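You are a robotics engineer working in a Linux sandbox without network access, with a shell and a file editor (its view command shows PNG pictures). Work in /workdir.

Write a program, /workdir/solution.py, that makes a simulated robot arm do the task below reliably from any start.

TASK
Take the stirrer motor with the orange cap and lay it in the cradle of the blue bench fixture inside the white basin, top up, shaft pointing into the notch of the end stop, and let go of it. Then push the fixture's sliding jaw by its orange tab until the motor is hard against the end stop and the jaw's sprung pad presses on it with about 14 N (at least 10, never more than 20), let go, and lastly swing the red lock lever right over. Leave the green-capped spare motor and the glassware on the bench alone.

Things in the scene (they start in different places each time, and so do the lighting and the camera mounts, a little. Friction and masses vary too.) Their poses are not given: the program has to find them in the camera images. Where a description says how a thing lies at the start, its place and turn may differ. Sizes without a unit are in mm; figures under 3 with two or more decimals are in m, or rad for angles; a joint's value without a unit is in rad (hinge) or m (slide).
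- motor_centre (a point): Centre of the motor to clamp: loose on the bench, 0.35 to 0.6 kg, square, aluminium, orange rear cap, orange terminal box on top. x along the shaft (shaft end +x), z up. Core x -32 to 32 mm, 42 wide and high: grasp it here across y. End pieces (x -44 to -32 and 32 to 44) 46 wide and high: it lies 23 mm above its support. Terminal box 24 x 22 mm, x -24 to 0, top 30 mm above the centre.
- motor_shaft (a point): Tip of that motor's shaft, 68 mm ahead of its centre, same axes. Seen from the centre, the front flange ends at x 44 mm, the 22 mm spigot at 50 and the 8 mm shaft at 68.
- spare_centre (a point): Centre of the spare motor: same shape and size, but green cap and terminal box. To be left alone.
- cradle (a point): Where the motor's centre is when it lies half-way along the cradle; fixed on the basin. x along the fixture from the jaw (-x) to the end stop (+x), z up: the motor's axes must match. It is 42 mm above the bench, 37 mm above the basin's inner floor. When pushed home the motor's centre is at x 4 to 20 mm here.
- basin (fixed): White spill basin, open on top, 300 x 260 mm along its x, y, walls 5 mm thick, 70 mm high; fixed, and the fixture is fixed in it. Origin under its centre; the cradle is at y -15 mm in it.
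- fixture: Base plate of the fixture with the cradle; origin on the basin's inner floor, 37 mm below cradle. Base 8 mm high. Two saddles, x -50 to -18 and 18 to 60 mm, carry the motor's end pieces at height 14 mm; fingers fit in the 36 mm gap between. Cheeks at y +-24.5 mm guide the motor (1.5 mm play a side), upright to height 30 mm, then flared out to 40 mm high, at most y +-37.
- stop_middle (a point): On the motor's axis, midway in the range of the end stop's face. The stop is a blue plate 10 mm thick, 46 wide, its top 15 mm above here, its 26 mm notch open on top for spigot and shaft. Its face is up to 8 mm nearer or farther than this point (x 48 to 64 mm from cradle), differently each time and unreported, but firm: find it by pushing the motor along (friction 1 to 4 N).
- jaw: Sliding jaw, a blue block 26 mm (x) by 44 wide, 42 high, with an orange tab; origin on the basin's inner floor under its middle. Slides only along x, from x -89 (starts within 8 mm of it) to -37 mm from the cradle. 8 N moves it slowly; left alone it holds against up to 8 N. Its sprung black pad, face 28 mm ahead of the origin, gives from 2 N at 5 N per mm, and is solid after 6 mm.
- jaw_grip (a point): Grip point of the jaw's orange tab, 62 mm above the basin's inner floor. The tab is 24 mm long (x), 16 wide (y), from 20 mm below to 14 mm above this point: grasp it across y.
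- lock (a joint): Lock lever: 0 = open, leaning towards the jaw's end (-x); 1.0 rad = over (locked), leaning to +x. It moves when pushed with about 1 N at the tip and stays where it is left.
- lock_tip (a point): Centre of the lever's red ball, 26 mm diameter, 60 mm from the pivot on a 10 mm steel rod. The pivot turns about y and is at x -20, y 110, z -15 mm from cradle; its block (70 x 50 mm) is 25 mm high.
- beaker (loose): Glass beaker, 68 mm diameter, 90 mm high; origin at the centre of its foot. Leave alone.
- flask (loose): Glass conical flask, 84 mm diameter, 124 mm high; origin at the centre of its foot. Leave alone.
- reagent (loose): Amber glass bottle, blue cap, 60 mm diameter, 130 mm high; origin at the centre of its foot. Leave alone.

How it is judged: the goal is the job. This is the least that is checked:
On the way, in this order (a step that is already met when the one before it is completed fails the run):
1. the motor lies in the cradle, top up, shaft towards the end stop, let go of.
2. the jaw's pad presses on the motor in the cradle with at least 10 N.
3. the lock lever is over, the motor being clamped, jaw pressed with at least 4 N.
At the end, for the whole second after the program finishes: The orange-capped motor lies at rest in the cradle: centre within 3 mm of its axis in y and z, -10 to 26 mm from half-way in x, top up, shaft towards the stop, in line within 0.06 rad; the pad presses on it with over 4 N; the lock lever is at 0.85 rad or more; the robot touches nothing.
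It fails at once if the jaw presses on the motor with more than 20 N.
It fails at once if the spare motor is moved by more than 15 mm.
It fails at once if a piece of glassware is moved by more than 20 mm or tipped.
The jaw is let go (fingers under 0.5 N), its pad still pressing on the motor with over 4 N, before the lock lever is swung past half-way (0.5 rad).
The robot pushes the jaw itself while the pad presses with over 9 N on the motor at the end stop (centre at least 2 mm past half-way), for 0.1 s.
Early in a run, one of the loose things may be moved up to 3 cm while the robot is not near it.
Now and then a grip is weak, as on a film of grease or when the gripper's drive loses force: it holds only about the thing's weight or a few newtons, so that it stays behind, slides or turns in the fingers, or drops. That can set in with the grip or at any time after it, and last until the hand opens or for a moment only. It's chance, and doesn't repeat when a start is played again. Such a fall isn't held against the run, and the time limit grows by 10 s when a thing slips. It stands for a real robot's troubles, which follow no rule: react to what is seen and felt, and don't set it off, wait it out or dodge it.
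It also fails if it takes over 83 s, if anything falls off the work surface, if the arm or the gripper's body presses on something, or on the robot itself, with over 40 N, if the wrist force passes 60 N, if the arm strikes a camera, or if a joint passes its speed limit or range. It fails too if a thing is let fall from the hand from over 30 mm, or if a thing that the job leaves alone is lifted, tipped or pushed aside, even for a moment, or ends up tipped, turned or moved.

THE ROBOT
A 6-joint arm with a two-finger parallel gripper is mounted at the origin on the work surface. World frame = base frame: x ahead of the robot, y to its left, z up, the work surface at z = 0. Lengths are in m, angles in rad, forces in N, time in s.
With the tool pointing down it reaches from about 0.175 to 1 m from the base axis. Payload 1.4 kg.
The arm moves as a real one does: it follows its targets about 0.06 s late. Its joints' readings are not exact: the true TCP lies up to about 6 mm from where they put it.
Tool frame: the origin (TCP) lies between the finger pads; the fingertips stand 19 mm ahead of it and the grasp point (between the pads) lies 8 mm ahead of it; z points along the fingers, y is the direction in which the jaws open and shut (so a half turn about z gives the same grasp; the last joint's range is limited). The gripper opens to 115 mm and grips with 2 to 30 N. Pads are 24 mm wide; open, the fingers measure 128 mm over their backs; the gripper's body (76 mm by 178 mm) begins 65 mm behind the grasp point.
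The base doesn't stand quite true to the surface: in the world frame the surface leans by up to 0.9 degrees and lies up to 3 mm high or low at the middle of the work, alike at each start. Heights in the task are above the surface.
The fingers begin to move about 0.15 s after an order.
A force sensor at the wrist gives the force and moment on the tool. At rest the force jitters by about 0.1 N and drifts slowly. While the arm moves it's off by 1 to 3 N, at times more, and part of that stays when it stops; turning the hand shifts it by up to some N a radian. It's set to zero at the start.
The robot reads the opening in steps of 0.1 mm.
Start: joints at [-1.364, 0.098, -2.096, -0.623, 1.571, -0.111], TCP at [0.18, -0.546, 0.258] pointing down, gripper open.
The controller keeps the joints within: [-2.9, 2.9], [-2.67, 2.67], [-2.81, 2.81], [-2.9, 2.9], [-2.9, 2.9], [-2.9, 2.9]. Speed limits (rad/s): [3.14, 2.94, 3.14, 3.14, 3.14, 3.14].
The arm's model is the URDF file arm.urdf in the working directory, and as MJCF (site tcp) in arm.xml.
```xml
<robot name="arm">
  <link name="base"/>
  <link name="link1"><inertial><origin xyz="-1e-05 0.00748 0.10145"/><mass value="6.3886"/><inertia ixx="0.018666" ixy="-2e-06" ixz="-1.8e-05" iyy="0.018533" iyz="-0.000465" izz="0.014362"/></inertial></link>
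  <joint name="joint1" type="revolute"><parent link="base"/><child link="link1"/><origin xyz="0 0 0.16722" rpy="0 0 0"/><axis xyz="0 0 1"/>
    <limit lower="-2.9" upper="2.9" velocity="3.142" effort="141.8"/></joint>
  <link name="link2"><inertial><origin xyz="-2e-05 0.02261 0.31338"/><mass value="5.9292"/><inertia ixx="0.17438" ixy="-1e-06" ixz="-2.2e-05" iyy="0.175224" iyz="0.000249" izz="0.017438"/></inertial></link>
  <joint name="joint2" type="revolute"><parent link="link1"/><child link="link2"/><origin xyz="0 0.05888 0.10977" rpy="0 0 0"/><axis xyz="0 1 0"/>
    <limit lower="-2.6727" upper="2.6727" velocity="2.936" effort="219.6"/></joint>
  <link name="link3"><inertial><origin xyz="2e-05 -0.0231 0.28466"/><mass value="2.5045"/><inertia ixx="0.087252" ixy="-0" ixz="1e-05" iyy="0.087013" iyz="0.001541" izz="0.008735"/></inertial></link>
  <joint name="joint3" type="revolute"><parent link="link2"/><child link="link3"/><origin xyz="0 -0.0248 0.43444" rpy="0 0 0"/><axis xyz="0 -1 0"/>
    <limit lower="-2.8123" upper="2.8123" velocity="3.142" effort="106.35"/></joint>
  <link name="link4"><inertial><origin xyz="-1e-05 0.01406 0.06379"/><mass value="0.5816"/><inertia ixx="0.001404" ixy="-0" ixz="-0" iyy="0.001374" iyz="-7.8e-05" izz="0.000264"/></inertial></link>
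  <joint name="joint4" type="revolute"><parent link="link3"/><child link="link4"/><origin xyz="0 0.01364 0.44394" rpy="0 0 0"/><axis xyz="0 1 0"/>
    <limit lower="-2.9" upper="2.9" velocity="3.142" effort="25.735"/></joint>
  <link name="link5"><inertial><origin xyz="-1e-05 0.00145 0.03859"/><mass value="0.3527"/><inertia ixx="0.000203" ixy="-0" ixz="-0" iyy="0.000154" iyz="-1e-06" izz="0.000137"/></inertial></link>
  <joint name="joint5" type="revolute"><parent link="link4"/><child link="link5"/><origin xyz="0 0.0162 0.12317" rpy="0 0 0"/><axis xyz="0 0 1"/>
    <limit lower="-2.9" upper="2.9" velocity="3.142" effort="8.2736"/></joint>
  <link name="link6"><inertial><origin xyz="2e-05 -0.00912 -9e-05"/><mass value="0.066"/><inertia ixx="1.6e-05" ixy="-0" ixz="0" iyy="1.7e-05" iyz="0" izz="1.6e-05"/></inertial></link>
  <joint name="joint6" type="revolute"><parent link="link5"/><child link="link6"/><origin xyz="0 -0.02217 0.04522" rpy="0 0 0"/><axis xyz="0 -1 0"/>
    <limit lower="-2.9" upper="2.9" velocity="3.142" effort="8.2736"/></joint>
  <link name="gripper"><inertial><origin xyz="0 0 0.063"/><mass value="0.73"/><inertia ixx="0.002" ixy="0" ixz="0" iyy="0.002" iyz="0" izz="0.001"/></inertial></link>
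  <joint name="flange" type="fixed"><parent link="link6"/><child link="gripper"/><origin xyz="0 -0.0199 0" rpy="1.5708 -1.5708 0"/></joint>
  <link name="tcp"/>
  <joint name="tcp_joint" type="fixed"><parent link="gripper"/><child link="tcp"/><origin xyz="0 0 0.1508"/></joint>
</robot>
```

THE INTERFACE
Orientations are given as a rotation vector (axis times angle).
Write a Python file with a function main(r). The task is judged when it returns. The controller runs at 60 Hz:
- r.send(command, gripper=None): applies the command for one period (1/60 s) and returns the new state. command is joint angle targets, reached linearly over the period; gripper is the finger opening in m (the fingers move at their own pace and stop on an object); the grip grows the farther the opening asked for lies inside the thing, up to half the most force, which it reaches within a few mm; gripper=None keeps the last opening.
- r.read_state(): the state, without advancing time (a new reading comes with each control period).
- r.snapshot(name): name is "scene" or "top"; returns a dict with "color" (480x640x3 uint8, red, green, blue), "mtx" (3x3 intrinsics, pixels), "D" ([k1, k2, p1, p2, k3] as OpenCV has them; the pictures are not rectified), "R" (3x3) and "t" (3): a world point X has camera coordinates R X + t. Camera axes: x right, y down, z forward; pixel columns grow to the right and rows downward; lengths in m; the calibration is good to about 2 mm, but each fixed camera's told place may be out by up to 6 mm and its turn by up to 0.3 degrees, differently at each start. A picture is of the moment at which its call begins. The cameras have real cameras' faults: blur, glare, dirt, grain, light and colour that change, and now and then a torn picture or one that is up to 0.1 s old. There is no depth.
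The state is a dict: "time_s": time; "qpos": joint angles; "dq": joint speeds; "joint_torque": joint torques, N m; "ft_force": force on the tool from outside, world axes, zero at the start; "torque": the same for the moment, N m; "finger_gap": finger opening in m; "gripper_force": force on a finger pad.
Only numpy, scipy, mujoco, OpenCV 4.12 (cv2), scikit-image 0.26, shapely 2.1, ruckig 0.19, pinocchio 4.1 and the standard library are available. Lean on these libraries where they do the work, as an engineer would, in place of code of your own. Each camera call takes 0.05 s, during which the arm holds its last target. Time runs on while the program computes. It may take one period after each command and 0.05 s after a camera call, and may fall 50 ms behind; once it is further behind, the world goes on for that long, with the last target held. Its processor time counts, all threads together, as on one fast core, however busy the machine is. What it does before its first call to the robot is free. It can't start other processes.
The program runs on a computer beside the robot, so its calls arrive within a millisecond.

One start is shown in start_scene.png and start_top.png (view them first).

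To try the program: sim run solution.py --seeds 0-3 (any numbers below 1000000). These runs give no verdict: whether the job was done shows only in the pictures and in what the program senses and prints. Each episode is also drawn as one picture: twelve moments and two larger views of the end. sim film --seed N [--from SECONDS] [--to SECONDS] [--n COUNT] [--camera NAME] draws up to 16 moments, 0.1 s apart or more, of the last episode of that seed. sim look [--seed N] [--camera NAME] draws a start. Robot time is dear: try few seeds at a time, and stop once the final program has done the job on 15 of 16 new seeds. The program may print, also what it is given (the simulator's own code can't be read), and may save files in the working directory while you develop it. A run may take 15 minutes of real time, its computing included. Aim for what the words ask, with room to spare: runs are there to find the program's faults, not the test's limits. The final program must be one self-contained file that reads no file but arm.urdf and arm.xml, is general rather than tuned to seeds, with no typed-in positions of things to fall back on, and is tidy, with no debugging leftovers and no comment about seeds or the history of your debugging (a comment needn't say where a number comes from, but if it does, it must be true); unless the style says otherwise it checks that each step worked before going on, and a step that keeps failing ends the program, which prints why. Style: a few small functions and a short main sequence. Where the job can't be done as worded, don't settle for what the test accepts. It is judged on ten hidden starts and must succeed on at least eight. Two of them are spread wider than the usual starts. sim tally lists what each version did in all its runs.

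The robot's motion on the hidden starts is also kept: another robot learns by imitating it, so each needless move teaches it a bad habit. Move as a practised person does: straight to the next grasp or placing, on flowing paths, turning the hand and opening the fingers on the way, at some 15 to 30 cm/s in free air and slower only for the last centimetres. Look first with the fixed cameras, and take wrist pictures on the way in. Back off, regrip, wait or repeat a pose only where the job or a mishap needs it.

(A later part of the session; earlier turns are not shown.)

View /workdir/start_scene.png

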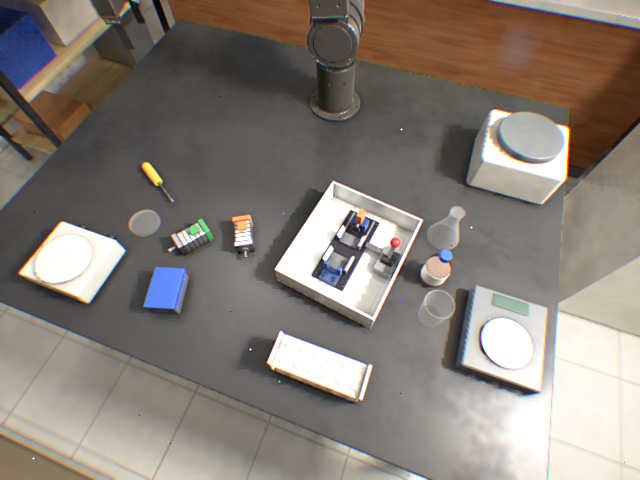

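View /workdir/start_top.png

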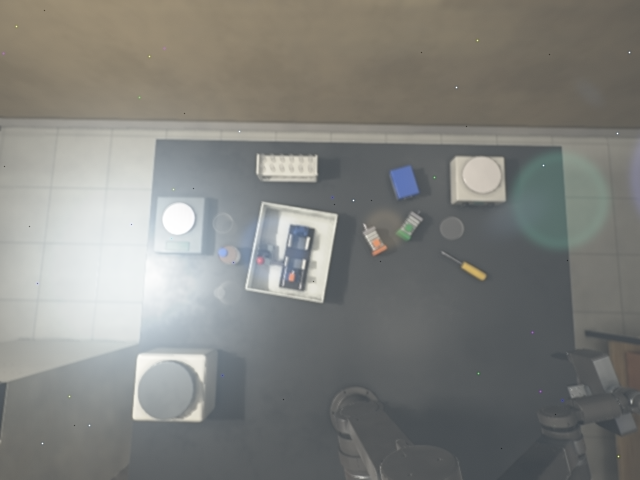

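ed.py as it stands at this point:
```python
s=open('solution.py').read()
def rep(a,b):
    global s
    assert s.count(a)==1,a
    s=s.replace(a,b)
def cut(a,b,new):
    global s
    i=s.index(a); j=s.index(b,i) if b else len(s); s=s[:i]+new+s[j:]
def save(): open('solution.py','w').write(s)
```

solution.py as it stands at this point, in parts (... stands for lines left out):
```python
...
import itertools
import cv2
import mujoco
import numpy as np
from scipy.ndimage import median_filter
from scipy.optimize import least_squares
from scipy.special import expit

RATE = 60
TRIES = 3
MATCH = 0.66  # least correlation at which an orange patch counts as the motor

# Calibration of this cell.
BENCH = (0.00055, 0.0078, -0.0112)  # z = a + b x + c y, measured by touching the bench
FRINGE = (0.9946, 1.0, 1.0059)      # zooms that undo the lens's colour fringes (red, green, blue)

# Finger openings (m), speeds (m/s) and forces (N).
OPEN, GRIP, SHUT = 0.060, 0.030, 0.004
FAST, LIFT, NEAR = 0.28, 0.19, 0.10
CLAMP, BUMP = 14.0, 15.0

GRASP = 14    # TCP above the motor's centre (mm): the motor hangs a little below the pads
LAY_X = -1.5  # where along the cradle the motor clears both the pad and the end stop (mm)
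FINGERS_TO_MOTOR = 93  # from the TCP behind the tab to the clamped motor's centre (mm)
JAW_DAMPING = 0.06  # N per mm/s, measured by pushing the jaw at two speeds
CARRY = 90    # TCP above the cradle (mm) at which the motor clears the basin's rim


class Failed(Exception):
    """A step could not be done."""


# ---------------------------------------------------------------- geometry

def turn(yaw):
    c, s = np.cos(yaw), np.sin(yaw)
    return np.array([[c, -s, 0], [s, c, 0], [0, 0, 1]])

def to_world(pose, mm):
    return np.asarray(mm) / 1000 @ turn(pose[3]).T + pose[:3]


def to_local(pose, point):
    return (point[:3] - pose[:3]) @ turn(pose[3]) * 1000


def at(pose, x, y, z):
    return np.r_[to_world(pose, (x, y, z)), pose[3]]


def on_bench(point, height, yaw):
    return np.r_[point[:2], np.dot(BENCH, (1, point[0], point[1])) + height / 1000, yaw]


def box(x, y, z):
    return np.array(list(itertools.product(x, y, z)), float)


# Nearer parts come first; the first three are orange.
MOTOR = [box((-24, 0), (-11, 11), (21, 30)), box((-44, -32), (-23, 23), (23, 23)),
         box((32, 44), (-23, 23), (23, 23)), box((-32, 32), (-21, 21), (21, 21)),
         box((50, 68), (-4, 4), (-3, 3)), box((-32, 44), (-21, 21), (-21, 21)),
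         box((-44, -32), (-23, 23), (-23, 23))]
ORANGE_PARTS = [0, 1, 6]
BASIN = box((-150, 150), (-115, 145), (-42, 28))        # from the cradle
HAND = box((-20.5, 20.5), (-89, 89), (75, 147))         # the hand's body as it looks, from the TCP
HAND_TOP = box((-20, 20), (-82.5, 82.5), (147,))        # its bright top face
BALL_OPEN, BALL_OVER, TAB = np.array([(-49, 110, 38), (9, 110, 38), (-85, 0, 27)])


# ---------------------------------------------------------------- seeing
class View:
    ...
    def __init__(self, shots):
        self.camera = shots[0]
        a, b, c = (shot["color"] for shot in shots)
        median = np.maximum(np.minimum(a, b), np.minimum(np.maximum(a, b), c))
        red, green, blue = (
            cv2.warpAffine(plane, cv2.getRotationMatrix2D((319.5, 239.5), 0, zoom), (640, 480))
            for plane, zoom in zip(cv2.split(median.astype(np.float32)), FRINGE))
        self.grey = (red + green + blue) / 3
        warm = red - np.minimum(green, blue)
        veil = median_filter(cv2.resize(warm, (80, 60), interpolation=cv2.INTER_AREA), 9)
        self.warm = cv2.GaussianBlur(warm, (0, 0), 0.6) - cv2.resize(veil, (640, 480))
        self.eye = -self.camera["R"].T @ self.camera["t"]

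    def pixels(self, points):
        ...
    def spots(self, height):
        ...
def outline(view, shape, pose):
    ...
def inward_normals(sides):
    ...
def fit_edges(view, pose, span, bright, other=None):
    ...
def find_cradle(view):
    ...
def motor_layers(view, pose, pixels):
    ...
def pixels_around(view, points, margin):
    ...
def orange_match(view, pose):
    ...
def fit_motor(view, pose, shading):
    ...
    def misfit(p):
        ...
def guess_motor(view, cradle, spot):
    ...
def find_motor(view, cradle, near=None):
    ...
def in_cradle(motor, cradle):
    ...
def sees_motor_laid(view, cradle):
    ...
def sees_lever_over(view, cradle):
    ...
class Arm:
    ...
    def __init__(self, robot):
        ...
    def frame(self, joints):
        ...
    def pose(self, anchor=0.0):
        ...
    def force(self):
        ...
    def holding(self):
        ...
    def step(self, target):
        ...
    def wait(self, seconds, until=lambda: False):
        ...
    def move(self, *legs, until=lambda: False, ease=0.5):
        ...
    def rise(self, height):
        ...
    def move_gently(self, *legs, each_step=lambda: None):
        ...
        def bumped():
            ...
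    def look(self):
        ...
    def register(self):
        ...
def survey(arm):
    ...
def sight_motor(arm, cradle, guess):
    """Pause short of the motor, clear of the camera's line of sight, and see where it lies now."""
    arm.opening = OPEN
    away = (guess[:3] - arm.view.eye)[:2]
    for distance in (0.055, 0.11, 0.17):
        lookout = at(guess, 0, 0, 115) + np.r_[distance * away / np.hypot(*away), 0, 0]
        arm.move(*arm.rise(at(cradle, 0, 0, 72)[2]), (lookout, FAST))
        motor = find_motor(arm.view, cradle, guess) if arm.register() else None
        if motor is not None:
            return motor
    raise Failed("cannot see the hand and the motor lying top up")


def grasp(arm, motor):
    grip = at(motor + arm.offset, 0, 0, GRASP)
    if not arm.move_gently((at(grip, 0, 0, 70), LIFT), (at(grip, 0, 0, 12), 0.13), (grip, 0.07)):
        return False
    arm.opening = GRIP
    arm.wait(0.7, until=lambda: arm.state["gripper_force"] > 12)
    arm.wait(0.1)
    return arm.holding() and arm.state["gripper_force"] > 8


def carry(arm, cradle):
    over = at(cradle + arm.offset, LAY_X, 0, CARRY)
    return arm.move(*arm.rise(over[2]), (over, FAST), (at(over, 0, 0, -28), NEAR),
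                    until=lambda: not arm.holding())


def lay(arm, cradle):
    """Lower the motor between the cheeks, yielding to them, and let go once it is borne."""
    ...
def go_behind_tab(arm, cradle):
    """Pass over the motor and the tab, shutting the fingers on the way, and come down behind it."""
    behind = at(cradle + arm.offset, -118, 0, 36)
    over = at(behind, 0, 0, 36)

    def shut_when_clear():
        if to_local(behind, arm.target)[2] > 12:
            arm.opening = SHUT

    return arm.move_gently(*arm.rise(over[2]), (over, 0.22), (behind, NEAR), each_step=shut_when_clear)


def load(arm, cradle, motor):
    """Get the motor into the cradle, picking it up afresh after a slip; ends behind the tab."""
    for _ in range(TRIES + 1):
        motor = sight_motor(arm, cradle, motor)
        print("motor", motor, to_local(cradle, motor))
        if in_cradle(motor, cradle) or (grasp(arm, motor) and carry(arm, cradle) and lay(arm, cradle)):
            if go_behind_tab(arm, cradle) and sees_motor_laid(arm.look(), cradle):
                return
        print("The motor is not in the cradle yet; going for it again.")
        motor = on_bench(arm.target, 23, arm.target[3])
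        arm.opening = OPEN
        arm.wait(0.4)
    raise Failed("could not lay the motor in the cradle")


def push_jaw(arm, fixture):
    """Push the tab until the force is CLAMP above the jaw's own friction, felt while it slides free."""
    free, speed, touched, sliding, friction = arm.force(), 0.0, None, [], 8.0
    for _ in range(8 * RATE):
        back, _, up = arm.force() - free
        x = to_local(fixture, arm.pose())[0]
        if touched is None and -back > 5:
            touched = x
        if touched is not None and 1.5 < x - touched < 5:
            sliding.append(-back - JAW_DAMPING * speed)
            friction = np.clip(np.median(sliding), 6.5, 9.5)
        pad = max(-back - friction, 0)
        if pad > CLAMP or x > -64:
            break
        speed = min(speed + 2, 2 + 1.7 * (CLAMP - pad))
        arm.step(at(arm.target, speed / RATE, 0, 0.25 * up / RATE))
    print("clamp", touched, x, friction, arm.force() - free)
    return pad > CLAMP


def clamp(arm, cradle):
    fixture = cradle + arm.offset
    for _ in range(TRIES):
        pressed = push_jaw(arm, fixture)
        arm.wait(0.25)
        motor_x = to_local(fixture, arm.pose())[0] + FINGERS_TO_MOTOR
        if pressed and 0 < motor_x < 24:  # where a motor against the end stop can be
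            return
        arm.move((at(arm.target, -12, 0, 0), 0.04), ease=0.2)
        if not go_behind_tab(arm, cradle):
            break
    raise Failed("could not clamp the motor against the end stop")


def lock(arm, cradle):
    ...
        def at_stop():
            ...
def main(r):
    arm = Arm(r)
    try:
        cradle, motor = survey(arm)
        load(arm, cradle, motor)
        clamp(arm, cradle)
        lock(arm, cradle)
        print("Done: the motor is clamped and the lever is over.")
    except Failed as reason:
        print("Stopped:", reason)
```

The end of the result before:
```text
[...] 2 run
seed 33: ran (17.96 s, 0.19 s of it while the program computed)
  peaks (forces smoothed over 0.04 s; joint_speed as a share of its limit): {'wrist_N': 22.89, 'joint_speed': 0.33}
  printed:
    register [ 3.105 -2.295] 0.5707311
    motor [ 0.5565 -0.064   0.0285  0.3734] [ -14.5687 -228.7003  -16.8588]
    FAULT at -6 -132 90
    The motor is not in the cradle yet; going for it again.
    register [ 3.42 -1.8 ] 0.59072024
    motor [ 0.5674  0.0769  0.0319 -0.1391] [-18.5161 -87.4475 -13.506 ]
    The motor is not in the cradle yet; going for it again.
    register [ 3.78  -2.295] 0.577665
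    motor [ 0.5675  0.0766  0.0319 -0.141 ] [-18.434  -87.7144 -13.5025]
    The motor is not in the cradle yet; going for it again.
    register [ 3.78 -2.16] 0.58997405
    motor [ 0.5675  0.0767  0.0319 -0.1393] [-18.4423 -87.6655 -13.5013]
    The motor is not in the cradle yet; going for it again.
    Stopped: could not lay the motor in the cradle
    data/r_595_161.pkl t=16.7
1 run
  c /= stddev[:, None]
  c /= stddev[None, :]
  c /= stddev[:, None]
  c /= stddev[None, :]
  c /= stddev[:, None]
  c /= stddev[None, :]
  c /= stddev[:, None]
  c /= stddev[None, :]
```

```bash
cd /workdir; python - <<'E'
from ed import *
import re
s2=re.sub(r'\n *print\("(seen|ball|register|lay|motor|clamp|lock)",.*','',s)
import ed; ed.s=s2
cut("        red, green, blue = (","        self.grey",'''        mtx = self.camera["mtx"]
        red, green, blue = (
            cv2.undistort(plane, mtx @ np.diag([1 / zoom, 1 / zoom, 1]), self.camera["D"], None, mtx)
            for plane, zoom in zip(cv2.split(median.astype(np.float32)), FRINGE))
''')
cut("RATE = 60","class Failed",'''RATE = 60
TRIES = 3
MATCH = 0.66  # least correlation at which an orange patch counts as the motor

# Calibration of this cell.
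BENCH = (0.00055, 0.0078, -0.0112)  # height a + b x + c y (m), measured by touching the bench
FRINGE = (0.9946, 1.0, 1.0059)      # zooms that undo the lens's colour fringes (red, green, blue)
JAW_DAMPING = 0.06                  # N per mm/s, measured by pushing the jaw at two speeds

OPEN, GRIP, SHUT = 0.060, 0.030, 0.004  # finger openings (m)
FAST, BRISK, NEAR = 0.28, 0.19, 0.10    # speeds (m/s)
CLAMP, BUMP = 14.0, 15.0                # the pad's force, and the force that counts as a bump (N)

# Distances (mm).
GRASP = 14             # TCP above the motor's centre, so that the motor hangs a little below the pads
CARRY = 90             # TCP above the cradle at which the held motor clears the basin's rim
CLEAR = 72             # TCP above the cradle at which the empty fingers clear the tab
LAY_X = -1.5           # along the cradle, where the motor misses both the pad and the end stop
TCP_TO_CLAMPED = 93    # from the TCP, pushing behind the tab, to the clamped motor's centre


''')
ed.s=ed.s.replace("LIFT","BRISK").replace("FINGERS_TO_MOTOR","TCP_TO_CLAMPED").replace("at(cradle, 0, 0, 72)","at(cradle, 0, 0, CLEAR)")
rep("over = at(behind, 0, 0, 36)","over = at(cradle + arm.offset, -118, 0, CLEAR)")
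rep("# Nearer parts come first; the first three are orange.","# Upper parts first: terminal box, tops of cap, flange and core, shaft, body, rear cap.")
cut("BASIN = box","\n\n# ---",'''BASIN = box((-150, 150), (-115, 145), (-42, 28))  # from the cradle, as are the ball and the tab
BALL_OPEN, BALL_OVER, TAB = np.array([(-49, 110, 38), (9, 110, 38), (-85, 0, 27)])
HAND = box((-20.5, 20.5), (-89, 89), (75, 147))   # the hand's visible body, from the TCP
HAND_TOP = box((-20, 20), (-82.5, 82.5), (147,))  # its bright top face
''')
rep('''def at(pose, x, y, z):
''','''def at(pose, x, y, z):
    """The pose shifted along its own axes."""
''')
rep('''def on_bench(point, height, yaw):
''','''def on_bench(point, height, yaw):
    """The pose `height` mm above the bench at a point's x and y."""
''')
cut("def lock(","def main",'''def sweep_lever(arm, fixture, approach):
    """Follow the approach legs and go on pushing the ball until the lever's stop is felt."""
    pushes = []

    def at_stop():
        pushes.append(-arm.force()[0])
        return to_local(fixture, arm.target)[0] > -22 and pushes[-1] - np.median(pushes[-20:]) > 3

    arm.move(*approach, (at(fixture, -24, 110, 50), NEAR), (at(fixture, -9, 110, 50), 0.02),
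             until=at_stop, ease=0.4)


def lock(arm, cradle):
    """Ease off the tab, swing the lever over with the shut fingers and withdraw."""
    fixture = cradle + arm.offset
    ready = at(fixture, -86, 110, 50)
    approach = [(at(arm.target, -13, 0, 0), 0.04), (ready, BRISK)]
    for _ in range(TRIES):
        sweep_lever(arm, fixture, approach)
        arm.move((at(arm.target, -12, 0, 3), NEAR), (at(arm.target, -25, 0, 45), BRISK), ease=0.3)
        if sees_lever_over(arm.look(), cradle):
            return
        approach = [(at(ready, 0, 0, 45), BRISK), (ready, NEAR)]
    raise Failed("could not swing the lock lever over")


''')
rep('''where a motor against the end stop can be
''','''where a motor against the end stop can be
            print(f"The motor is clamped {motor_x:.0f} mm past half-way.")
''')
rep('''                return
        print("The motor is not''','''                print("The motor lies in the cradle.")
                return
        print("The motor is not''')
rep('"Done: the motor is clamped and the lever is over."','"The lock lever is over."')
rep('''    """Push the tab until the force is CLAMP above the jaw's own friction, felt while it slides free."""
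''','''    """Push the tab until the force is CLAMP above the jaw's own friction, felt while it slides free.

    The shut fingers bear on the tab's rear face: a pinch slips at about the 22 N that this takes.
    """
''')
rep("def grasp(arm, motor):\n",'def grasp(arm, motor):\n    """Take hold of the motor\'s core; False after a bump or if the grip feels wrong."""\n')
rep("def carry(arm, cradle):\n",'def carry(arm, cradle):\n    """Bring the motor to just above the cradle; False if it leaves the fingers."""\n')
save()
E
cat solution.py; awk 'length>110' solution.py
cat > probe.py <<'E'
import types,numpy as np
S=types.ModuleType('S'); exec(open('solution.py').read(),S.__dict__)
def main(r):
    a=S.Arm(r); c,m=S.survey(a); S.load(a,c,m); f=c+a.offset; S.clamp(a,c); x0=S.to_local(f,a.pose())[0]; S.lock(a,c); a.wait(2)
    a.move((S.at(f,x0-12,0,80),.2),(S.at(f,x0-12,0,36),.1),(S.at(f,x0-5,0,36),.03)); a.wait(.3); free=a.force(); out=[]
    for i in range(900):
        b,_,u=a.force()-free
        if -b>22: break
        a.step(S.at(a.target,2/60,0,.25*u/60))
        if i%8==0 and -b>.7: out.append((round(float(S.to_local(f,a.pose())[0]-x0),2),round(float(-b),1)))
    print(out); a.move((S.at(a.target,-15,0,0),.04))
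E
sim run probe.py --seeds 40 | grep -v drawn
```

```text
"""Lay the orange-capped motor in the cradle, clamp it with the sliding jaw and lock the lever.

A pose is an array (x, y, z, yaw) in m and rad; the hand always points down. Offsets from a
pose and the shapes of things are in mm. The scene camera's calibration is too rough for the
cradle, so before each close approach the hand is found in the same picture as its goal, and
the goal is corrected by the difference between where the hand is seen and where it is.
"""
import itertools

import cv2
import mujoco
import numpy as np
from scipy.ndimage import median_filter
from scipy.optimize import least_squares
from scipy.special import expit

RATE = 60
TRIES = 3
MATCH = 0.66  # least correlation at which an orange patch counts as the motor

# Calibration of this cell.
BENCH = (0.00055, 0.0078, -0.0112)  # height a + b x + c y (m), measured by touching the bench
FRINGE = (0.9946, 1.0, 1.0059)      # zooms that undo the lens's colour fringes (red, green, blue)
JAW_DAMPING = 0.06                  # N per mm/s, measured by pushing the jaw at two speeds

OPEN, GRIP, SHUT = 0.060, 0.030, 0.004  # finger openings (m)
FAST, BRISK, NEAR = 0.28, 0.19, 0.10    # speeds (m/s)
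CLAMP, BUMP = 14.0, 15.0                # the pad's force, and the force that counts as a bump (N)

# Distances (mm).
GRASP = 14             # TCP above the motor's centre, so that the motor hangs a little below the pads
CARRY = 90             # TCP above the cradle at which the held motor clears the basin's rim
CLEAR = 72             # TCP above the cradle at which the empty fingers clear the tab
LAY_X = -1.5           # along the cradle, where the motor misses both the pad and the end stop
TCP_TO_CLAMPED = 93    # from the TCP, pushing behind the tab, to the clamped motor's centre


class Failed(Exception):
    """A step could not be done."""


# ---------------------------------------------------------------- geometry

def turn(yaw):
    c, s = np.cos(yaw), np.sin(yaw)
    return np.array([[c, -s, 0], [s, c, 0], [0, 0, 1]])


def to_world(pose, mm):
    return np.asarray(mm) / 1000 @ turn(pose[3]).T + pose[:3]


def to_local(pose, point):
    return (point[:3] - pose[:3]) @ turn(pose[3]) * 1000


def at(pose, x, y, z):
    """The pose shifted along its own axes."""
    return np.r_[to_world(pose, (x, y, z)), pose[3]]


def on_bench(point, height, yaw):
    """The pose `height` mm above the bench at a point's x and y."""
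    return np.r_[point[:2], np.dot(BENCH, (1, point[0], point[1])) + height / 1000, yaw]


def box(x, y, z):
    return np.array(list(itertools.product(x, y, z)), float)


# Upper parts first: terminal box, tops of cap, flange and core, shaft, body, rear cap.
MOTOR = [box((-24, 0), (-11, 11), (21, 30)), box((-44, -32), (-23, 23), (23, 23)),
         box((32, 44), (-23, 23), (23, 23)), box((-32, 32), (-21, 21), (21, 21)),
         box((50, 68), (-4, 4), (-3, 3)), box((-32, 44), (-21, 21), (-21, 21)),
         box((-44, -32), (-23, 23), (-23, 23))]
ORANGE_PARTS = [0, 1, 6]
BASIN = box((-150, 150), (-115, 145), (-42, 28))  # from the cradle, as are the ball and the tab
BALL_OPEN, BALL_OVER, TAB = np.array([(-49, 110, 38), (9, 110, 38), (-85, 0, 27)])
HAND = box((-20.5, 20.5), (-89, 89), (75, 147))   # the hand's visible body, from the TCP
HAND_TOP = box((-20, 20), (-82.5, 82.5), (147,))  # its bright top face


# ---------------------------------------------------------------- seeing

class View:
    """The median of three scene pictures, as brightness and as warmth (red or orange) less any glare."""

    def __init__(self, shots):
        self.camera = shots[0]
        a, b, c = (shot["color"] for shot in shots)
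        median = np.maximum(np.minimum(a, b), np.minimum(np.maximum(a, b), c))
        mtx = self.camera["mtx"]
        red, green, blue = (
            cv2.undistort(plane, mtx @ np.diag([1 / zoom, 1 / zoom, 1]), self.camera["D"], None, mtx)
            for plane, zoom in zip(cv2.split(median.astype(np.float32)), FRINGE))
        self.grey = (red + green + blue) / 3
        warm = red - np.minimum(green, blue)
        veil = median_filter(cv2.resize(warm, (80, 60), interpolation=cv2.INTER_AREA), 9)
        self.warm = cv2.GaussianBlur(warm, (0, 0), 0.6) - cv2.resize(veil, (640, 480))
        self.eye = -self.camera["R"].T @ self.camera["t"]

    def pixels(self, points):
        rays = (points - self.eye) @ (self.camera["mtx"] @ self.camera["R"]).T
        return rays[..., :2] / rays[..., 2:]

    def spots(self, height):
        """The strongest warm patches within reach, as points `height` mm above the bench."""
        soft = cv2.GaussianBlur(self.warm, (0, 0), 3)
        rows, cols = np.nonzero((soft > 15) & (soft == cv2.dilate(soft, np.ones((21, 21)))))
        points = []
        for row, col in sorted(zip(rows, cols), key=lambda peak: -soft[peak]):
            patch = cv2.getRectSubPix(self.warm, (25, 25), (float(col), float(row)))
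            m = cv2.moments(np.maximum(patch - 0.4 * soft[row, col], 0))
            pixel = (col - 12 + m["m10"] / m["m00"], row - 12 + m["m01"] / m["m00"], 1)
            ray = np.linalg.solve(self.camera["mtx"] @ self.camera["R"], pixel)
            point = self.eye + ray * (height / 1000 + BENCH[0] - self.eye[2]) / ray[2]
            if point[0] > 0.15 and np.hypot(*point[:2]) < 0.87:
                points.append(point)
        return points[:10]


def outline(view, shape, pose):
    """The corners of a convex shape that outline it in the picture, in order."""
    uv = view.pixels(to_world(pose, shape)).astype(np.float32)
    return shape[cv2.convexHull(uv, returnPoints=False)[:, 0]]


def inward_normals(sides):
    return sides[:, ::-1] * (-1, 1) / np.linalg.norm(sides, axis=1, keepdims=True)


def fit_edges(view, pose, span, bright, other=None):
    """Move pose by up to span (x, y, yaw) until the shapes' outlines lie on edges; also a 0..1 score.

    The shape `bright` is lighter than what surrounds it; `other` may be lighter or darker.
    """
    pieces, signed = [], []
    for shape in [bright] if other is None else [bright, other]:
        corners = outline(view, shape, pose)
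        for a, b in zip(corners, np.roll(corners, -1, axis=0)):
            length = np.linalg.norm(np.diff(view.pixels(to_world(pose, [a, b])), axis=0))
            count = min(round(length / 7), 5)
            pieces += list(np.linspace(a, b, 8 * count + 2)[1:-1].reshape(count, 8, 3))
            signed += [[shape is bright]] * count
    uv = view.pixels(to_world(pose, pieces))
    inward = inward_normals(uv[:, -1] - uv[:, 0])
    axes = np.array([np.insert(d, 2, 0) for d in np.diag(span) if d.any()])
    shifts = np.array([((view.pixels(to_world(pose + d, pieces)) - uv).mean(1) * inward).sum(1) for d in axes])

    # The mean step in brightness across each piece of outline, every eighth of a pixel.
    reach = int(10 * np.abs(shifts).sum(0).max()) + 20
    across = np.arange(-reach - 4, reach + 5)[:, None] / 8 * inward[:, None]
    probes = (uv[:, :, None] + across[:, None]).astype(np.float32)
    grey = cv2.GaussianBlur(view.grey, (0, 0), 0.6)
    profile = np.array([cv2.remap(grey, probe, None, cv2.INTER_CUBIC).mean(0) for probe in probes])
    step = profile[:, 8:] - profile[:, :-8]
    step = np.where(signed, np.maximum(step, 0), 0.6 * np.abs(step))
    step /= cv2.dilate(step, np.ones((1, 17))) + 8

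    best = np.zeros(len(axes))
    for width, count in ((1, 21), (0.15, 9), (0.04, 9)):
        grid = best + list(itertools.product(np.linspace(-width, width, count), repeat=len(axes)))
        scores = step[np.arange(len(step)), np.rint(8 * grid @ shifts).astype(int) + reach].mean(1)
        best = grid[scores.argmax()]
    return pose + best @ axes, scores.max()


def find_cradle(view):
    """Guess the basin's pose from the red ball and the orange tab, then fit its outline."""
    fits = []
    baseline = (BALL_OPEN - TAB)[:2] / 1000
    for ball, tab in itertools.permutations(view.spots(76), 2):
        line = (ball - tab)[:2]
        if abs(np.hypot(*line) - np.hypot(*baseline)) < 0.02:
            yaw = np.arctan2(line[1], line[0]) - np.arctan2(baseline[1], baseline[0])
            pose = on_bench(ball - turn(yaw) @ BALL_OPEN / 1000, 42, yaw)
            pose, _ = fit_edges(view, pose, (0.015, 0.015, 0.12), BASIN)
            fits.append(fit_edges(view, pose, (0.004, 0.004, 0.02), BASIN))
    pose, score = max(fits, key=lambda fit: fit[1], default=(None, 0))
    return pose if score > 0.5 else None


def motor_layers(view, pose, pixels):
    """The share of each pixel taken by each part of the motor and, last, by the background."""
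    free, layers = np.ones(len(pixels)), []
    for part in MOTOR:
        hull = cv2.convexHull(view.pixels(to_world(pose, part)).astype(np.float32))[:, 0]
        inward = inward_normals(np.roll(hull, -1, axis=0) - hull)
        depth = (inward @ pixels.T - (inward * hull).sum(1, keepdims=True)).min(0)
        layers.append(free * expit(depth / 0.55))
        free = free - layers[-1]
    return np.array(layers + [free]).T


def pixels_around(view, points, margin):
    mask = np.zeros((480, 640), np.uint8)
    hull = cv2.convexHull(np.rint(view.pixels(points)).astype(np.int32))
    cv2.fillConvexPoly(mask, hull, 1)
    cv2.polylines(mask, [hull], True, 1, 2 * margin)
    return cv2.findNonZero(mask)[:, 0]


def orange_match(view, pose):
    """Correlation between the orange in the picture and that of a motor at this pose."""
    pixels = pixels_around(view, to_world(pose, box((-44, 12), (-26, 26), (-23, 30))), 3)
    drawn = motor_layers(view, pose, pixels)[:, ORANGE_PARTS].sum(1)
    return np.corrcoef(drawn, np.tanh(view.warm[pixels[:, 1], pixels[:, 0]] / 80))[0, 1]


def fit_motor(view, pose, shading):
    """Refine x, y and yaw by drawing the motor; `shading` weighs brightness against orange."""
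    pixels = pixels_around(view, to_world(pose, np.vstack(MOTOR)), 3)
    seen = np.dstack([view.warm, shading * view.grey])[pixels[:, 1], pixels[:, 0]]
    axes = np.diag([0.001, 0.001, 0, 0.02])[[0, 1, 3]]

    def misfit(p):
        layers = motor_layers(view, pose + (p - 3) @ axes, pixels)
        colours = np.linalg.solve(layers.T @ layers + 1e-3 * np.eye(layers.shape[1]), layers.T @ seen)
        return (layers @ colours - seen).ravel()

    fit = least_squares(misfit, np.full(3, 3.0), loss="soft_l1", f_scale=15, diff_step=0.03,
                        ftol=1e-3, max_nfev=12)
    return pose + (fit.x - 3) @ axes


def guess_motor(view, cradle, spot):
    """The motor pose that best explains a warm spot, on the bench, in the basin or on the fixture."""
    x, y, _ = to_local(cradle, spot)
    height = 42 if abs(x + 25) < 50 and abs(y) < 35 else 28 if abs(x) < 145 and abs(y - 15) < 125 else 23
    spot = spot + (view.eye - spot) * (height - 23) / 1000 / view.eye[2]
    poses = [at(on_bench(spot, height, yaw), 28, 0, 0) for yaw in np.linspace(-np.pi, np.pi, 20, False)]
    return max(poses, key=lambda pose: orange_match(view, pose))


def find_motor(view, cradle, near=None):
    """The orange-capped motor lying top up, anywhere or only near a pose; None if it is not seen."""
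    fixture = view.pixels(to_world(cradle, [TAB, BALL_OPEN]))
    spots = [spot for spot in view.spots(45) if np.linalg.norm(fixture - view.pixels(spot), axis=1).min() > 7
             and (near is None or np.hypot(*(spot - near[:3])[:2]) < 0.17)]
    guesses = [cradle] + [guess_motor(view, cradle, spot) for spot in spots]
    guesses.sort(key=lambda pose: -orange_match(view, pose))
    motor = max((fit_motor(view, pose, 0) for pose in guesses[:2]), key=lambda pose: orange_match(view, pose))
    if motor[2] < on_bench(motor, 26, 0)[2]:  # against the plain bench, brightness helps too
        motor = fit_motor(view, motor, 0.4)
    return motor if orange_match(view, motor) > MATCH else None


def in_cradle(motor, cradle):
    x, y, _ = to_local(cradle, motor)
    return -11 < x < 24 and abs(y) < 5 and np.cos(motor[3] - cradle[3]) > np.cos(0.15)


def sees_motor_laid(view, cradle):
    motor = fit_motor(view, at(cradle, LAY_X, 0, 0), 0)
    return orange_match(view, motor) > MATCH and in_cradle(motor, cradle)


def sees_lever_over(view, cradle):
    balls = [to_local(cradle, spot) for spot in view.spots(80)]
    return any(np.hypot(*(ball - BALL_OVER)[:2]) < 9 for ball in balls)


# ---------------------------------------------------------------- moving

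class Arm:
    """Cartesian control of the downward-pointing hand."""

    def __init__(self, robot):
        self.model = mujoco.MjModel.from_xml_path("arm.xml")
        self.data = mujoco.MjData(self.model)
        self.robot = robot
        self.state = robot.read_state()
        self.joints = np.array(self.state["qpos"])
        self.target = self.pose()
        self.opening = self.state["finger_gap"]
        self.offset = np.zeros(4)
        self.view = None

    def frame(self, joints):
        self.data.qpos[:] = joints
        mujoco.mj_kinematics(self.model, self.data)
        return self.data.site_xpos[0].copy(), self.data.site_xmat[0].reshape(3, 3).copy()

    def pose(self, anchor=0.0):
        """The measured pose, a slight tilt taken out about the point `anchor` m above the TCP."""
        position, axes = self.frame(self.state["qpos"])
        position -= anchor * (axes[:, 2] + (0, 0, 1))
        return np.r_[position, np.arctan2(axes[1, 0], axes[0, 0])]

    def force(self):
        """The force on the hand along its heading, to its left and upward."""
        return self.state["ft_force"] @ turn(self.target[3])

    def holding(self):
        return 0.039 < self.state["finger_gap"] < 0.049

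    def step(self, target):
        wanted = turn(target[3]) @ np.diag([1.0, -1.0, -1.0])
        jacobian = np.zeros((6, 6))
        for _ in range(2):
            position, axes = self.frame(self.joints)
            mujoco.mj_comPos(self.model, self.data)
            mujoco.mj_jacSite(self.model, self.data, jacobian[:3], jacobian[3:], 0)
            error = np.r_[target[:3] - position, cv2.Rodrigues(wanted @ axes.T)[0].ravel()]
            self.joints = self.joints + np.linalg.solve(jacobian, error)
        if np.any(np.abs(self.joints) > self.model.jnt_range[:, 1] - 0.02):
            raise Failed("the hand's goal is beyond a joint's range")
        self.target = target
        self.state = self.robot.send(self.joints, self.opening)

    def wait(self, seconds, until=lambda: False):
        for _ in range(round(seconds * RATE)):
            self.step(self.target)
            if until():
                break

    def move(self, *legs, until=lambda: False, ease=0.5):
        """Flow along (pose, speed) legs with rounded corners; False if `until` cut the move short."""
        path = [self.target]
        for pose, speed in legs:
            change = pose - path[-1]
            seconds = max(np.linalg.norm(change[:3]) / speed, abs(change[3]) / 1.3)
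            path += list(np.linspace(path[-1], pose, round(seconds * RATE) + 2)[1:])
        window = np.hanning(round(ease * RATE) + 2)[1:-1]
        path = np.pad(path, ((len(window) - 1,) * 2, (0, 0)), "edge")
        for target in np.array([np.convolve(c, window / window.sum(), "valid") for c in path.T]).T[2:]:
            self.step(target)
            if until():
                return False
        return True

    def rise(self, height):
        """A leg straight up to a height, or none if the hand is there already."""
        return [(np.r_[self.target[:2], height, self.target[3]], BRISK)] if self.target[2] < height else []

    def move_gently(self, *legs, each_step=lambda: None):
        """Move among obstacles; on bumping into one, stop pressing at once and return False."""
        start = self.state["ft_force"]

        def bumped():
            each_step()
            return np.linalg.norm(self.state["ft_force"] - start) > BUMP

        if self.move(*legs, until=bumped, ease=0.4):
            return True
        self.step(at(self.pose(), 0, 0, 2))
        return False

    def look(self):
        """Take a view; `state` is then that of the moment of its middle picture."""
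        first = self.robot.snapshot("scene")
        self.state = self.robot.read_state()
        self.view = View([first, self.robot.snapshot("scene"), self.robot.snapshot("scene")])
        return self.view

    def register(self):
        """Look for the hand and update `offset`, which turns a seen pose into one for the arm."""
        view, hand = self.look(), self.pose(anchor=0.13)
        seen, score = fit_edges(view, hand, (0.018, 0.018, 0), HAND_TOP, HAND)
        if score > 0.2:
            self.offset = hand - seen
        return score > 0.2


# ---------------------------------------------------------------- the job

def survey(arm):
    for _ in range(TRIES):
        cradle = find_cradle(arm.look())
        motor = None if cradle is None else find_motor(arm.view, cradle)
        if motor is not None:
            return cradle, motor
    raise Failed("cannot find the basin and the motor")


def sight_motor(arm, cradle, guess):
    """Pause short of the motor, clear of the camera's line of sight, and see where it lies now."""
    arm.opening = OPEN
    away = (guess[:3] - arm.view.eye)[:2]
    for distance in (0.055, 0.11, 0.17):
        lookout = at(guess, 0, 0, 115) + np.r_[distance * away / np.hypot(*away), 0, 0]
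        arm.move(*arm.rise(at(cradle, 0, 0, CLEAR)[2]), (lookout, FAST))
        motor = find_motor(arm.view, cradle, guess) if arm.register() else None
        if motor is not None:
            return motor
    raise Failed("cannot see the hand and the motor lying top up")


def grasp(arm, motor):
    """Take hold of the motor's core; False after a bump or if the grip feels wrong."""
    grip = at(motor + arm.offset, 0, 0, GRASP)
    if not arm.move_gently((at(grip, 0, 0, 70), BRISK), (at(grip, 0, 0, 12), 0.13), (grip, 0.07)):
        return False
    arm.opening = GRIP
    arm.wait(0.7, until=lambda: arm.state["gripper_force"] > 12)
    arm.wait(0.1)
    return arm.holding() and arm.state["gripper_force"] > 8


def carry(arm, cradle):
    """Bring the motor to just above the cradle; False if it leaves the fingers."""
    over = at(cradle + arm.offset, LAY_X, 0, CARRY)
    return arm.move(*arm.rise(over[2]), (over, FAST), (at(over, 0, 0, -28), NEAR),
                    until=lambda: not arm.holding())


def lay(arm, cradle):
    """Lower the motor between the cheeks, yielding to them, and let go once it is borne."""
    arm.register()
    seat = at(cradle + arm.offset, LAY_X, 0, GRASP)
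    free, speed, borne = arm.force(), 0.0, 0
    for _ in range(6 * RATE):
        _, side, up = arm.force() - free
        x, y, height = to_local(seat, arm.target)
        borne = borne + 1 if up > 6.5 and (abs(side) < 3 or height < 1) else 0
        if borne > (2 if height < 2 else 15) or height < -6 or not arm.holding():
            break
        speed = min(speed + 5, 70, (10 + 1.4 * max(height, 0)) * max(1 - up / 11, -0.3))
        give = 2.5 * (side - np.clip(side, -1.2, 1.2)) / RATE
        arm.step(at(arm.target, -0.08 * x, give - 0.08 * y, -speed / RATE))
        seat = at(seat, 0, give, 0)
    held, arm.opening = arm.holding(), OPEN
    arm.wait(0.6, until=lambda: arm.state["finger_gap"] > 0.052)
    return held


def go_behind_tab(arm, cradle):
    """Pass over the motor and the tab, shutting the fingers on the way, and come down behind it."""
    behind = at(cradle + arm.offset, -118, 0, 36)
    over = at(cradle + arm.offset, -118, 0, CLEAR)

    def shut_when_clear():
        if to_local(behind, arm.target)[2] > 12:
            arm.opening = SHUT

    return arm.move_gently(*arm.rise(over[2]), (over, 0.22), (behind, NEAR), each_step=shut_when_clear)


def load(arm, cradle, motor):
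    """Get the motor into the cradle, picking it up afresh after a slip; ends behind the tab."""
    for _ in range(TRIES + 1):
        motor = sight_motor(arm, cradle, motor)
        if in_cradle(motor, cradle) or (grasp(arm, motor) and carry(arm, cradle) and lay(arm, cradle)):
            if go_behind_tab(arm, cradle) and sees_motor_laid(arm.look(), cradle):
                print("The motor lies in the cradle.")
                return
        print("The motor is not in the cradle yet; going for it again.")
        motor = on_bench(arm.target, 23, arm.target[3])
        arm.opening = OPEN
        arm.wait(0.4)
    raise Failed("could not lay the motor in the cradle")


def push_jaw(arm, fixture):
    """Push the tab until the force is CLAMP above the jaw's own friction, felt while it slides free.

    The shut fingers bear on the tab's rear face: a pinch slips at about the 22 N that this takes.
    """
    free, speed, touched, sliding, friction = arm.force(), 0.0, None, [], 8.0
    for _ in range(8 * RATE):
        back, _, up = arm.force() - free
        x = to_local(fixture, arm.pose())[0]
        if touched is None and -back > 5:
            touched = x
        if touched is not None and 1.5 < x - touched < 5:
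            sliding.append(-back - JAW_DAMPING * speed)
            friction = np.clip(np.median(sliding), 6.5, 9.5)
        pad = max(-back - friction, 0)
        if pad > CLAMP or x > -64:
            break
        speed = min(speed + 2, 2 + 1.7 * (CLAMP - pad))
        arm.step(at(arm.target, speed / RATE, 0, 0.25 * up / RATE))
    return pad > CLAMP


def clamp(arm, cradle):
    fixture = cradle + arm.offset
    for _ in range(TRIES):
        pressed = push_jaw(arm, fixture)
        arm.wait(0.25)
        motor_x = to_local(fixture, arm.pose())[0] + TCP_TO_CLAMPED
        if pressed and 0 < motor_x < 24:  # where a motor against the end stop can be
            print(f"The motor is clamped {motor_x:.0f} mm past half-way.")
            return
        arm.move((at(arm.target, -12, 0, 0), 0.04), ease=0.2)
        if not go_behind_tab(arm, cradle):
            break
    raise Failed("could not clamp the motor against the end stop")


def sweep_lever(arm, fixture, approach):
    """Follow the approach legs and go on pushing the ball until the lever's stop is felt."""
    pushes = []

    def at_stop():
        pushes.append(-arm.force()[0])
        return to_local(fixture, arm.target)[0] > -22 and pushes[-1] - np.median(pushes[-20:]) > 3

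    arm.move(*approach, (at(fixture, -24, 110, 50), NEAR), (at(fixture, -9, 110, 50), 0.02),
             until=at_stop, ease=0.4)


def lock(arm, cradle):
    """Ease off the tab, swing the lever over with the shut fingers and withdraw."""
    fixture = cradle + arm.offset
    ready = at(fixture, -86, 110, 50)
    approach = [(at(arm.target, -13, 0, 0), 0.04), (ready, BRISK)]
    for _ in range(TRIES):
        sweep_lever(arm, fixture, approach)
        arm.move((at(arm.target, -12, 0, 3), NEAR), (at(arm.target, -25, 0, 45), BRISK), ease=0.3)
        if sees_lever_over(arm.look(), cradle):
            return
        approach = [(at(ready, 0, 0, 45), BRISK), (ready, NEAR)]
    raise Failed("could not swing the lock lever over")


def main(r):
    arm = Arm(r)
    try:
        cradle, motor = survey(arm)
        load(arm, cradle, motor)
        clamp(arm, cradle)
        lock(arm, cradle)
        print("The lock lever is over.")
    except Failed as reason:
        print("Stopped:", reason)
    shifts = np.array([((view.pixels(to_world(pose + d, pieces)) - uv).mean(1) * inward).sum(1) for d in axes])
seed 40: ran (28.33 s, 0.13 s of it while the program computed)
  peaks (forces smoothed over 0.04 s; joint_speed as a share of its limit): {'wrist_N': 26.6, 'joint_speed': 0.24}
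  printed:
    The motor lies in the cradle.
    The motor is clamped 4 mm past half-way.
    [(-1.38, 0.8), (-1.35, 3.2), (-1.3, 5.8), (-1.27, 6.7), (-1.26, 6.9), (-1.26, 7.9), (-1.25, 8.7), (-1.25, 8.6), (-1.24, 9.1), (-1.23, 9.6), (-1.22, 10.0), (-1.21, 10.8), (-1.19, 11.4), (-1.19, 11.7), (-1.17, 12.4), (-1.17, 13.2), (-1.15, 13.7), (-1.15, 14.3), (-1.15, 15.0), (-1.13, 15.6), (-1.11, 16.2), (-1.08, 16.5), (-1.01, 16.9), (-0.95, 17.1), (-0.87, 17.4), (-0.79, 17.9), (-0.7, 18.1), (-0.62, 18.8), (-0.52, 19.1), (-0.44, 19.6), (-0.37, 20.0), (-0.27, 20.3), (-0.17, 21.0), (-0.08, 21.2), (0.01, 21.7)]
1 run
```

```bash
cd /workdir; python - <<'E'
from ed import *
rep("0 < motor_x < 24","-2 < motor_x < 26")
rep("""    shifts = np.array([((view.pixels(to_world(pose + d, pieces)) - uv).mean(1) * inward).sum(1) for d in axes])
""","""    moved = np.array([view.pixels(to_world(pose + d, pieces)) for d in axes])
    shifts = ((moved - uv).mean(2) * inward).sum(2)
""")
rep("""[[0, 1, 3]]

    def misfit""","""[[0, 1, 3]]
    start = np.full(3, 3.0)  # not zero, since the solver scales its steps by the start

    def misfit""")
rep("pose + (p - 3) @ axes","pose + (p - start) @ axes")
rep("""np.full(3, 3.0), loss="soft_l1", f_scale=15, diff_step=0.03,
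                        ftol=1e-3, max_nfev=12)
    return pose + (fit.x - 3) @ axes""","""start, loss="soft_l1", f_scale=15, diff_step=0.03, ftol=1e-3, max_nfev=12)
    return pose + (fit.x - start) @ axes""")
save()
E
sim run solution.py --seeds 5000-5007
```

```text
seed 5000: ran (18.76 s, 0.16 s of it while the program computed)
  peaks (forces smoothed over 0.04 s; joint_speed as a share of its limit): {'wrist_N': 25.9, 'joint_speed': 0.2}
  printed:
    The motor lies in the cradle.
    The motor is clamped 17 mm past half-way.
    The lock lever is over.
seed 5001: ran (18.52 s, 0.22 s of it while the program computed)
  peaks (forces smoothed over 0.04 s; joint_speed as a share of its limit): {'wrist_N': 25.66, 'joint_speed': 0.19}
  printed:
    The motor lies in the cradle.
    The motor is clamped 19 mm past half-way.
    The lock lever is over.
seed 5002: ran (17.05 s, 0.1 s of it while the program computed)
  peaks (forces smoothed over 0.04 s; joint_speed as a share of its limit): {'wrist_N': 26.68, 'joint_speed': 0.23}
  printed:
    The motor lies in the cradle.
    The motor is clamped 5 mm past half-way.
    The lock lever is over.
seed 5003: ran (18.41 s, 0.11 s of it while the program computed)
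  peaks (forces smoothed over 0.04 s; joint_speed as a share of its limit): {'wrist_N': 26.54, 'joint_speed': 0.32}
  printed:
    The motor lies in the cradle.
    The motor is clamped 10 mm past half-way.
    The lock lever is over.
seed 5004: ran (17.48 s, 0.25 s of it while the program computed)
  peaks (forces smoothed over 0.04 s; joint_speed as a share of its limit): {'wrist_N': 26.65, 'joint_speed': 0.19}
  printed:
    The motor lies in the cradle.
    The motor is clamped 7 mm past half-way.
    The lock lever is over.
seed 5005: ran (17.97 s, 0.22 s of it while the program computed)
  peaks (forces smoothed over 0.04 s; joint_speed as a share of its limit): {'wrist_N': 26.37, 'joint_speed': 0.19}
  printed:
    The motor lies in the cradle.
    The motor is clamped 14 mm past half-way.
    The lock lever is over.
seed 5006: ran (17.88 s, 0.12 s of it while the program computed)
  peaks (forces smoothed over 0.04 s; joint_speed as a share of its limit): {'wrist_N': 26.76, 'joint_speed': 0.19}
  printed:
    The motor lies in the cradle.
    The motor is clamped 7 mm past half-way.
    The lock lever is over.
seed 5007: ran (17.63 s, 0.2 s of it while the program computed)
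  peaks (forces smoothed over 0.04 s; joint_speed as a share of its limit): {'wrist_N': 26.47, 'joint_speed': 0.32}
  printed:
    The motor lies in the cradle.
    The motor is clamped 9 mm past half-way.
    The lock lever is over.
seed 5000 drawn, picture: /workdir/pics/film_52_5000.png
seed 5001 drawn, picture: /workdir/pics/film_52_5001.png
seed 5002 drawn, picture: /workdir/pics/film_52_5002.png
seed 5003 drawn, picture: /workdir/pics/film_52_5003.png
seed 5004 drawn, picture: /workdir/pics/film_52_5004.png
seed 5005 drawn, picture: /workdir/pics/film_52_5005.png
seed 5006 drawn, picture: /workdir/pics/film_52_5006.png
seed 5007 drawn, picture: /workdir/pics/film_52_5007.png
8 run
```

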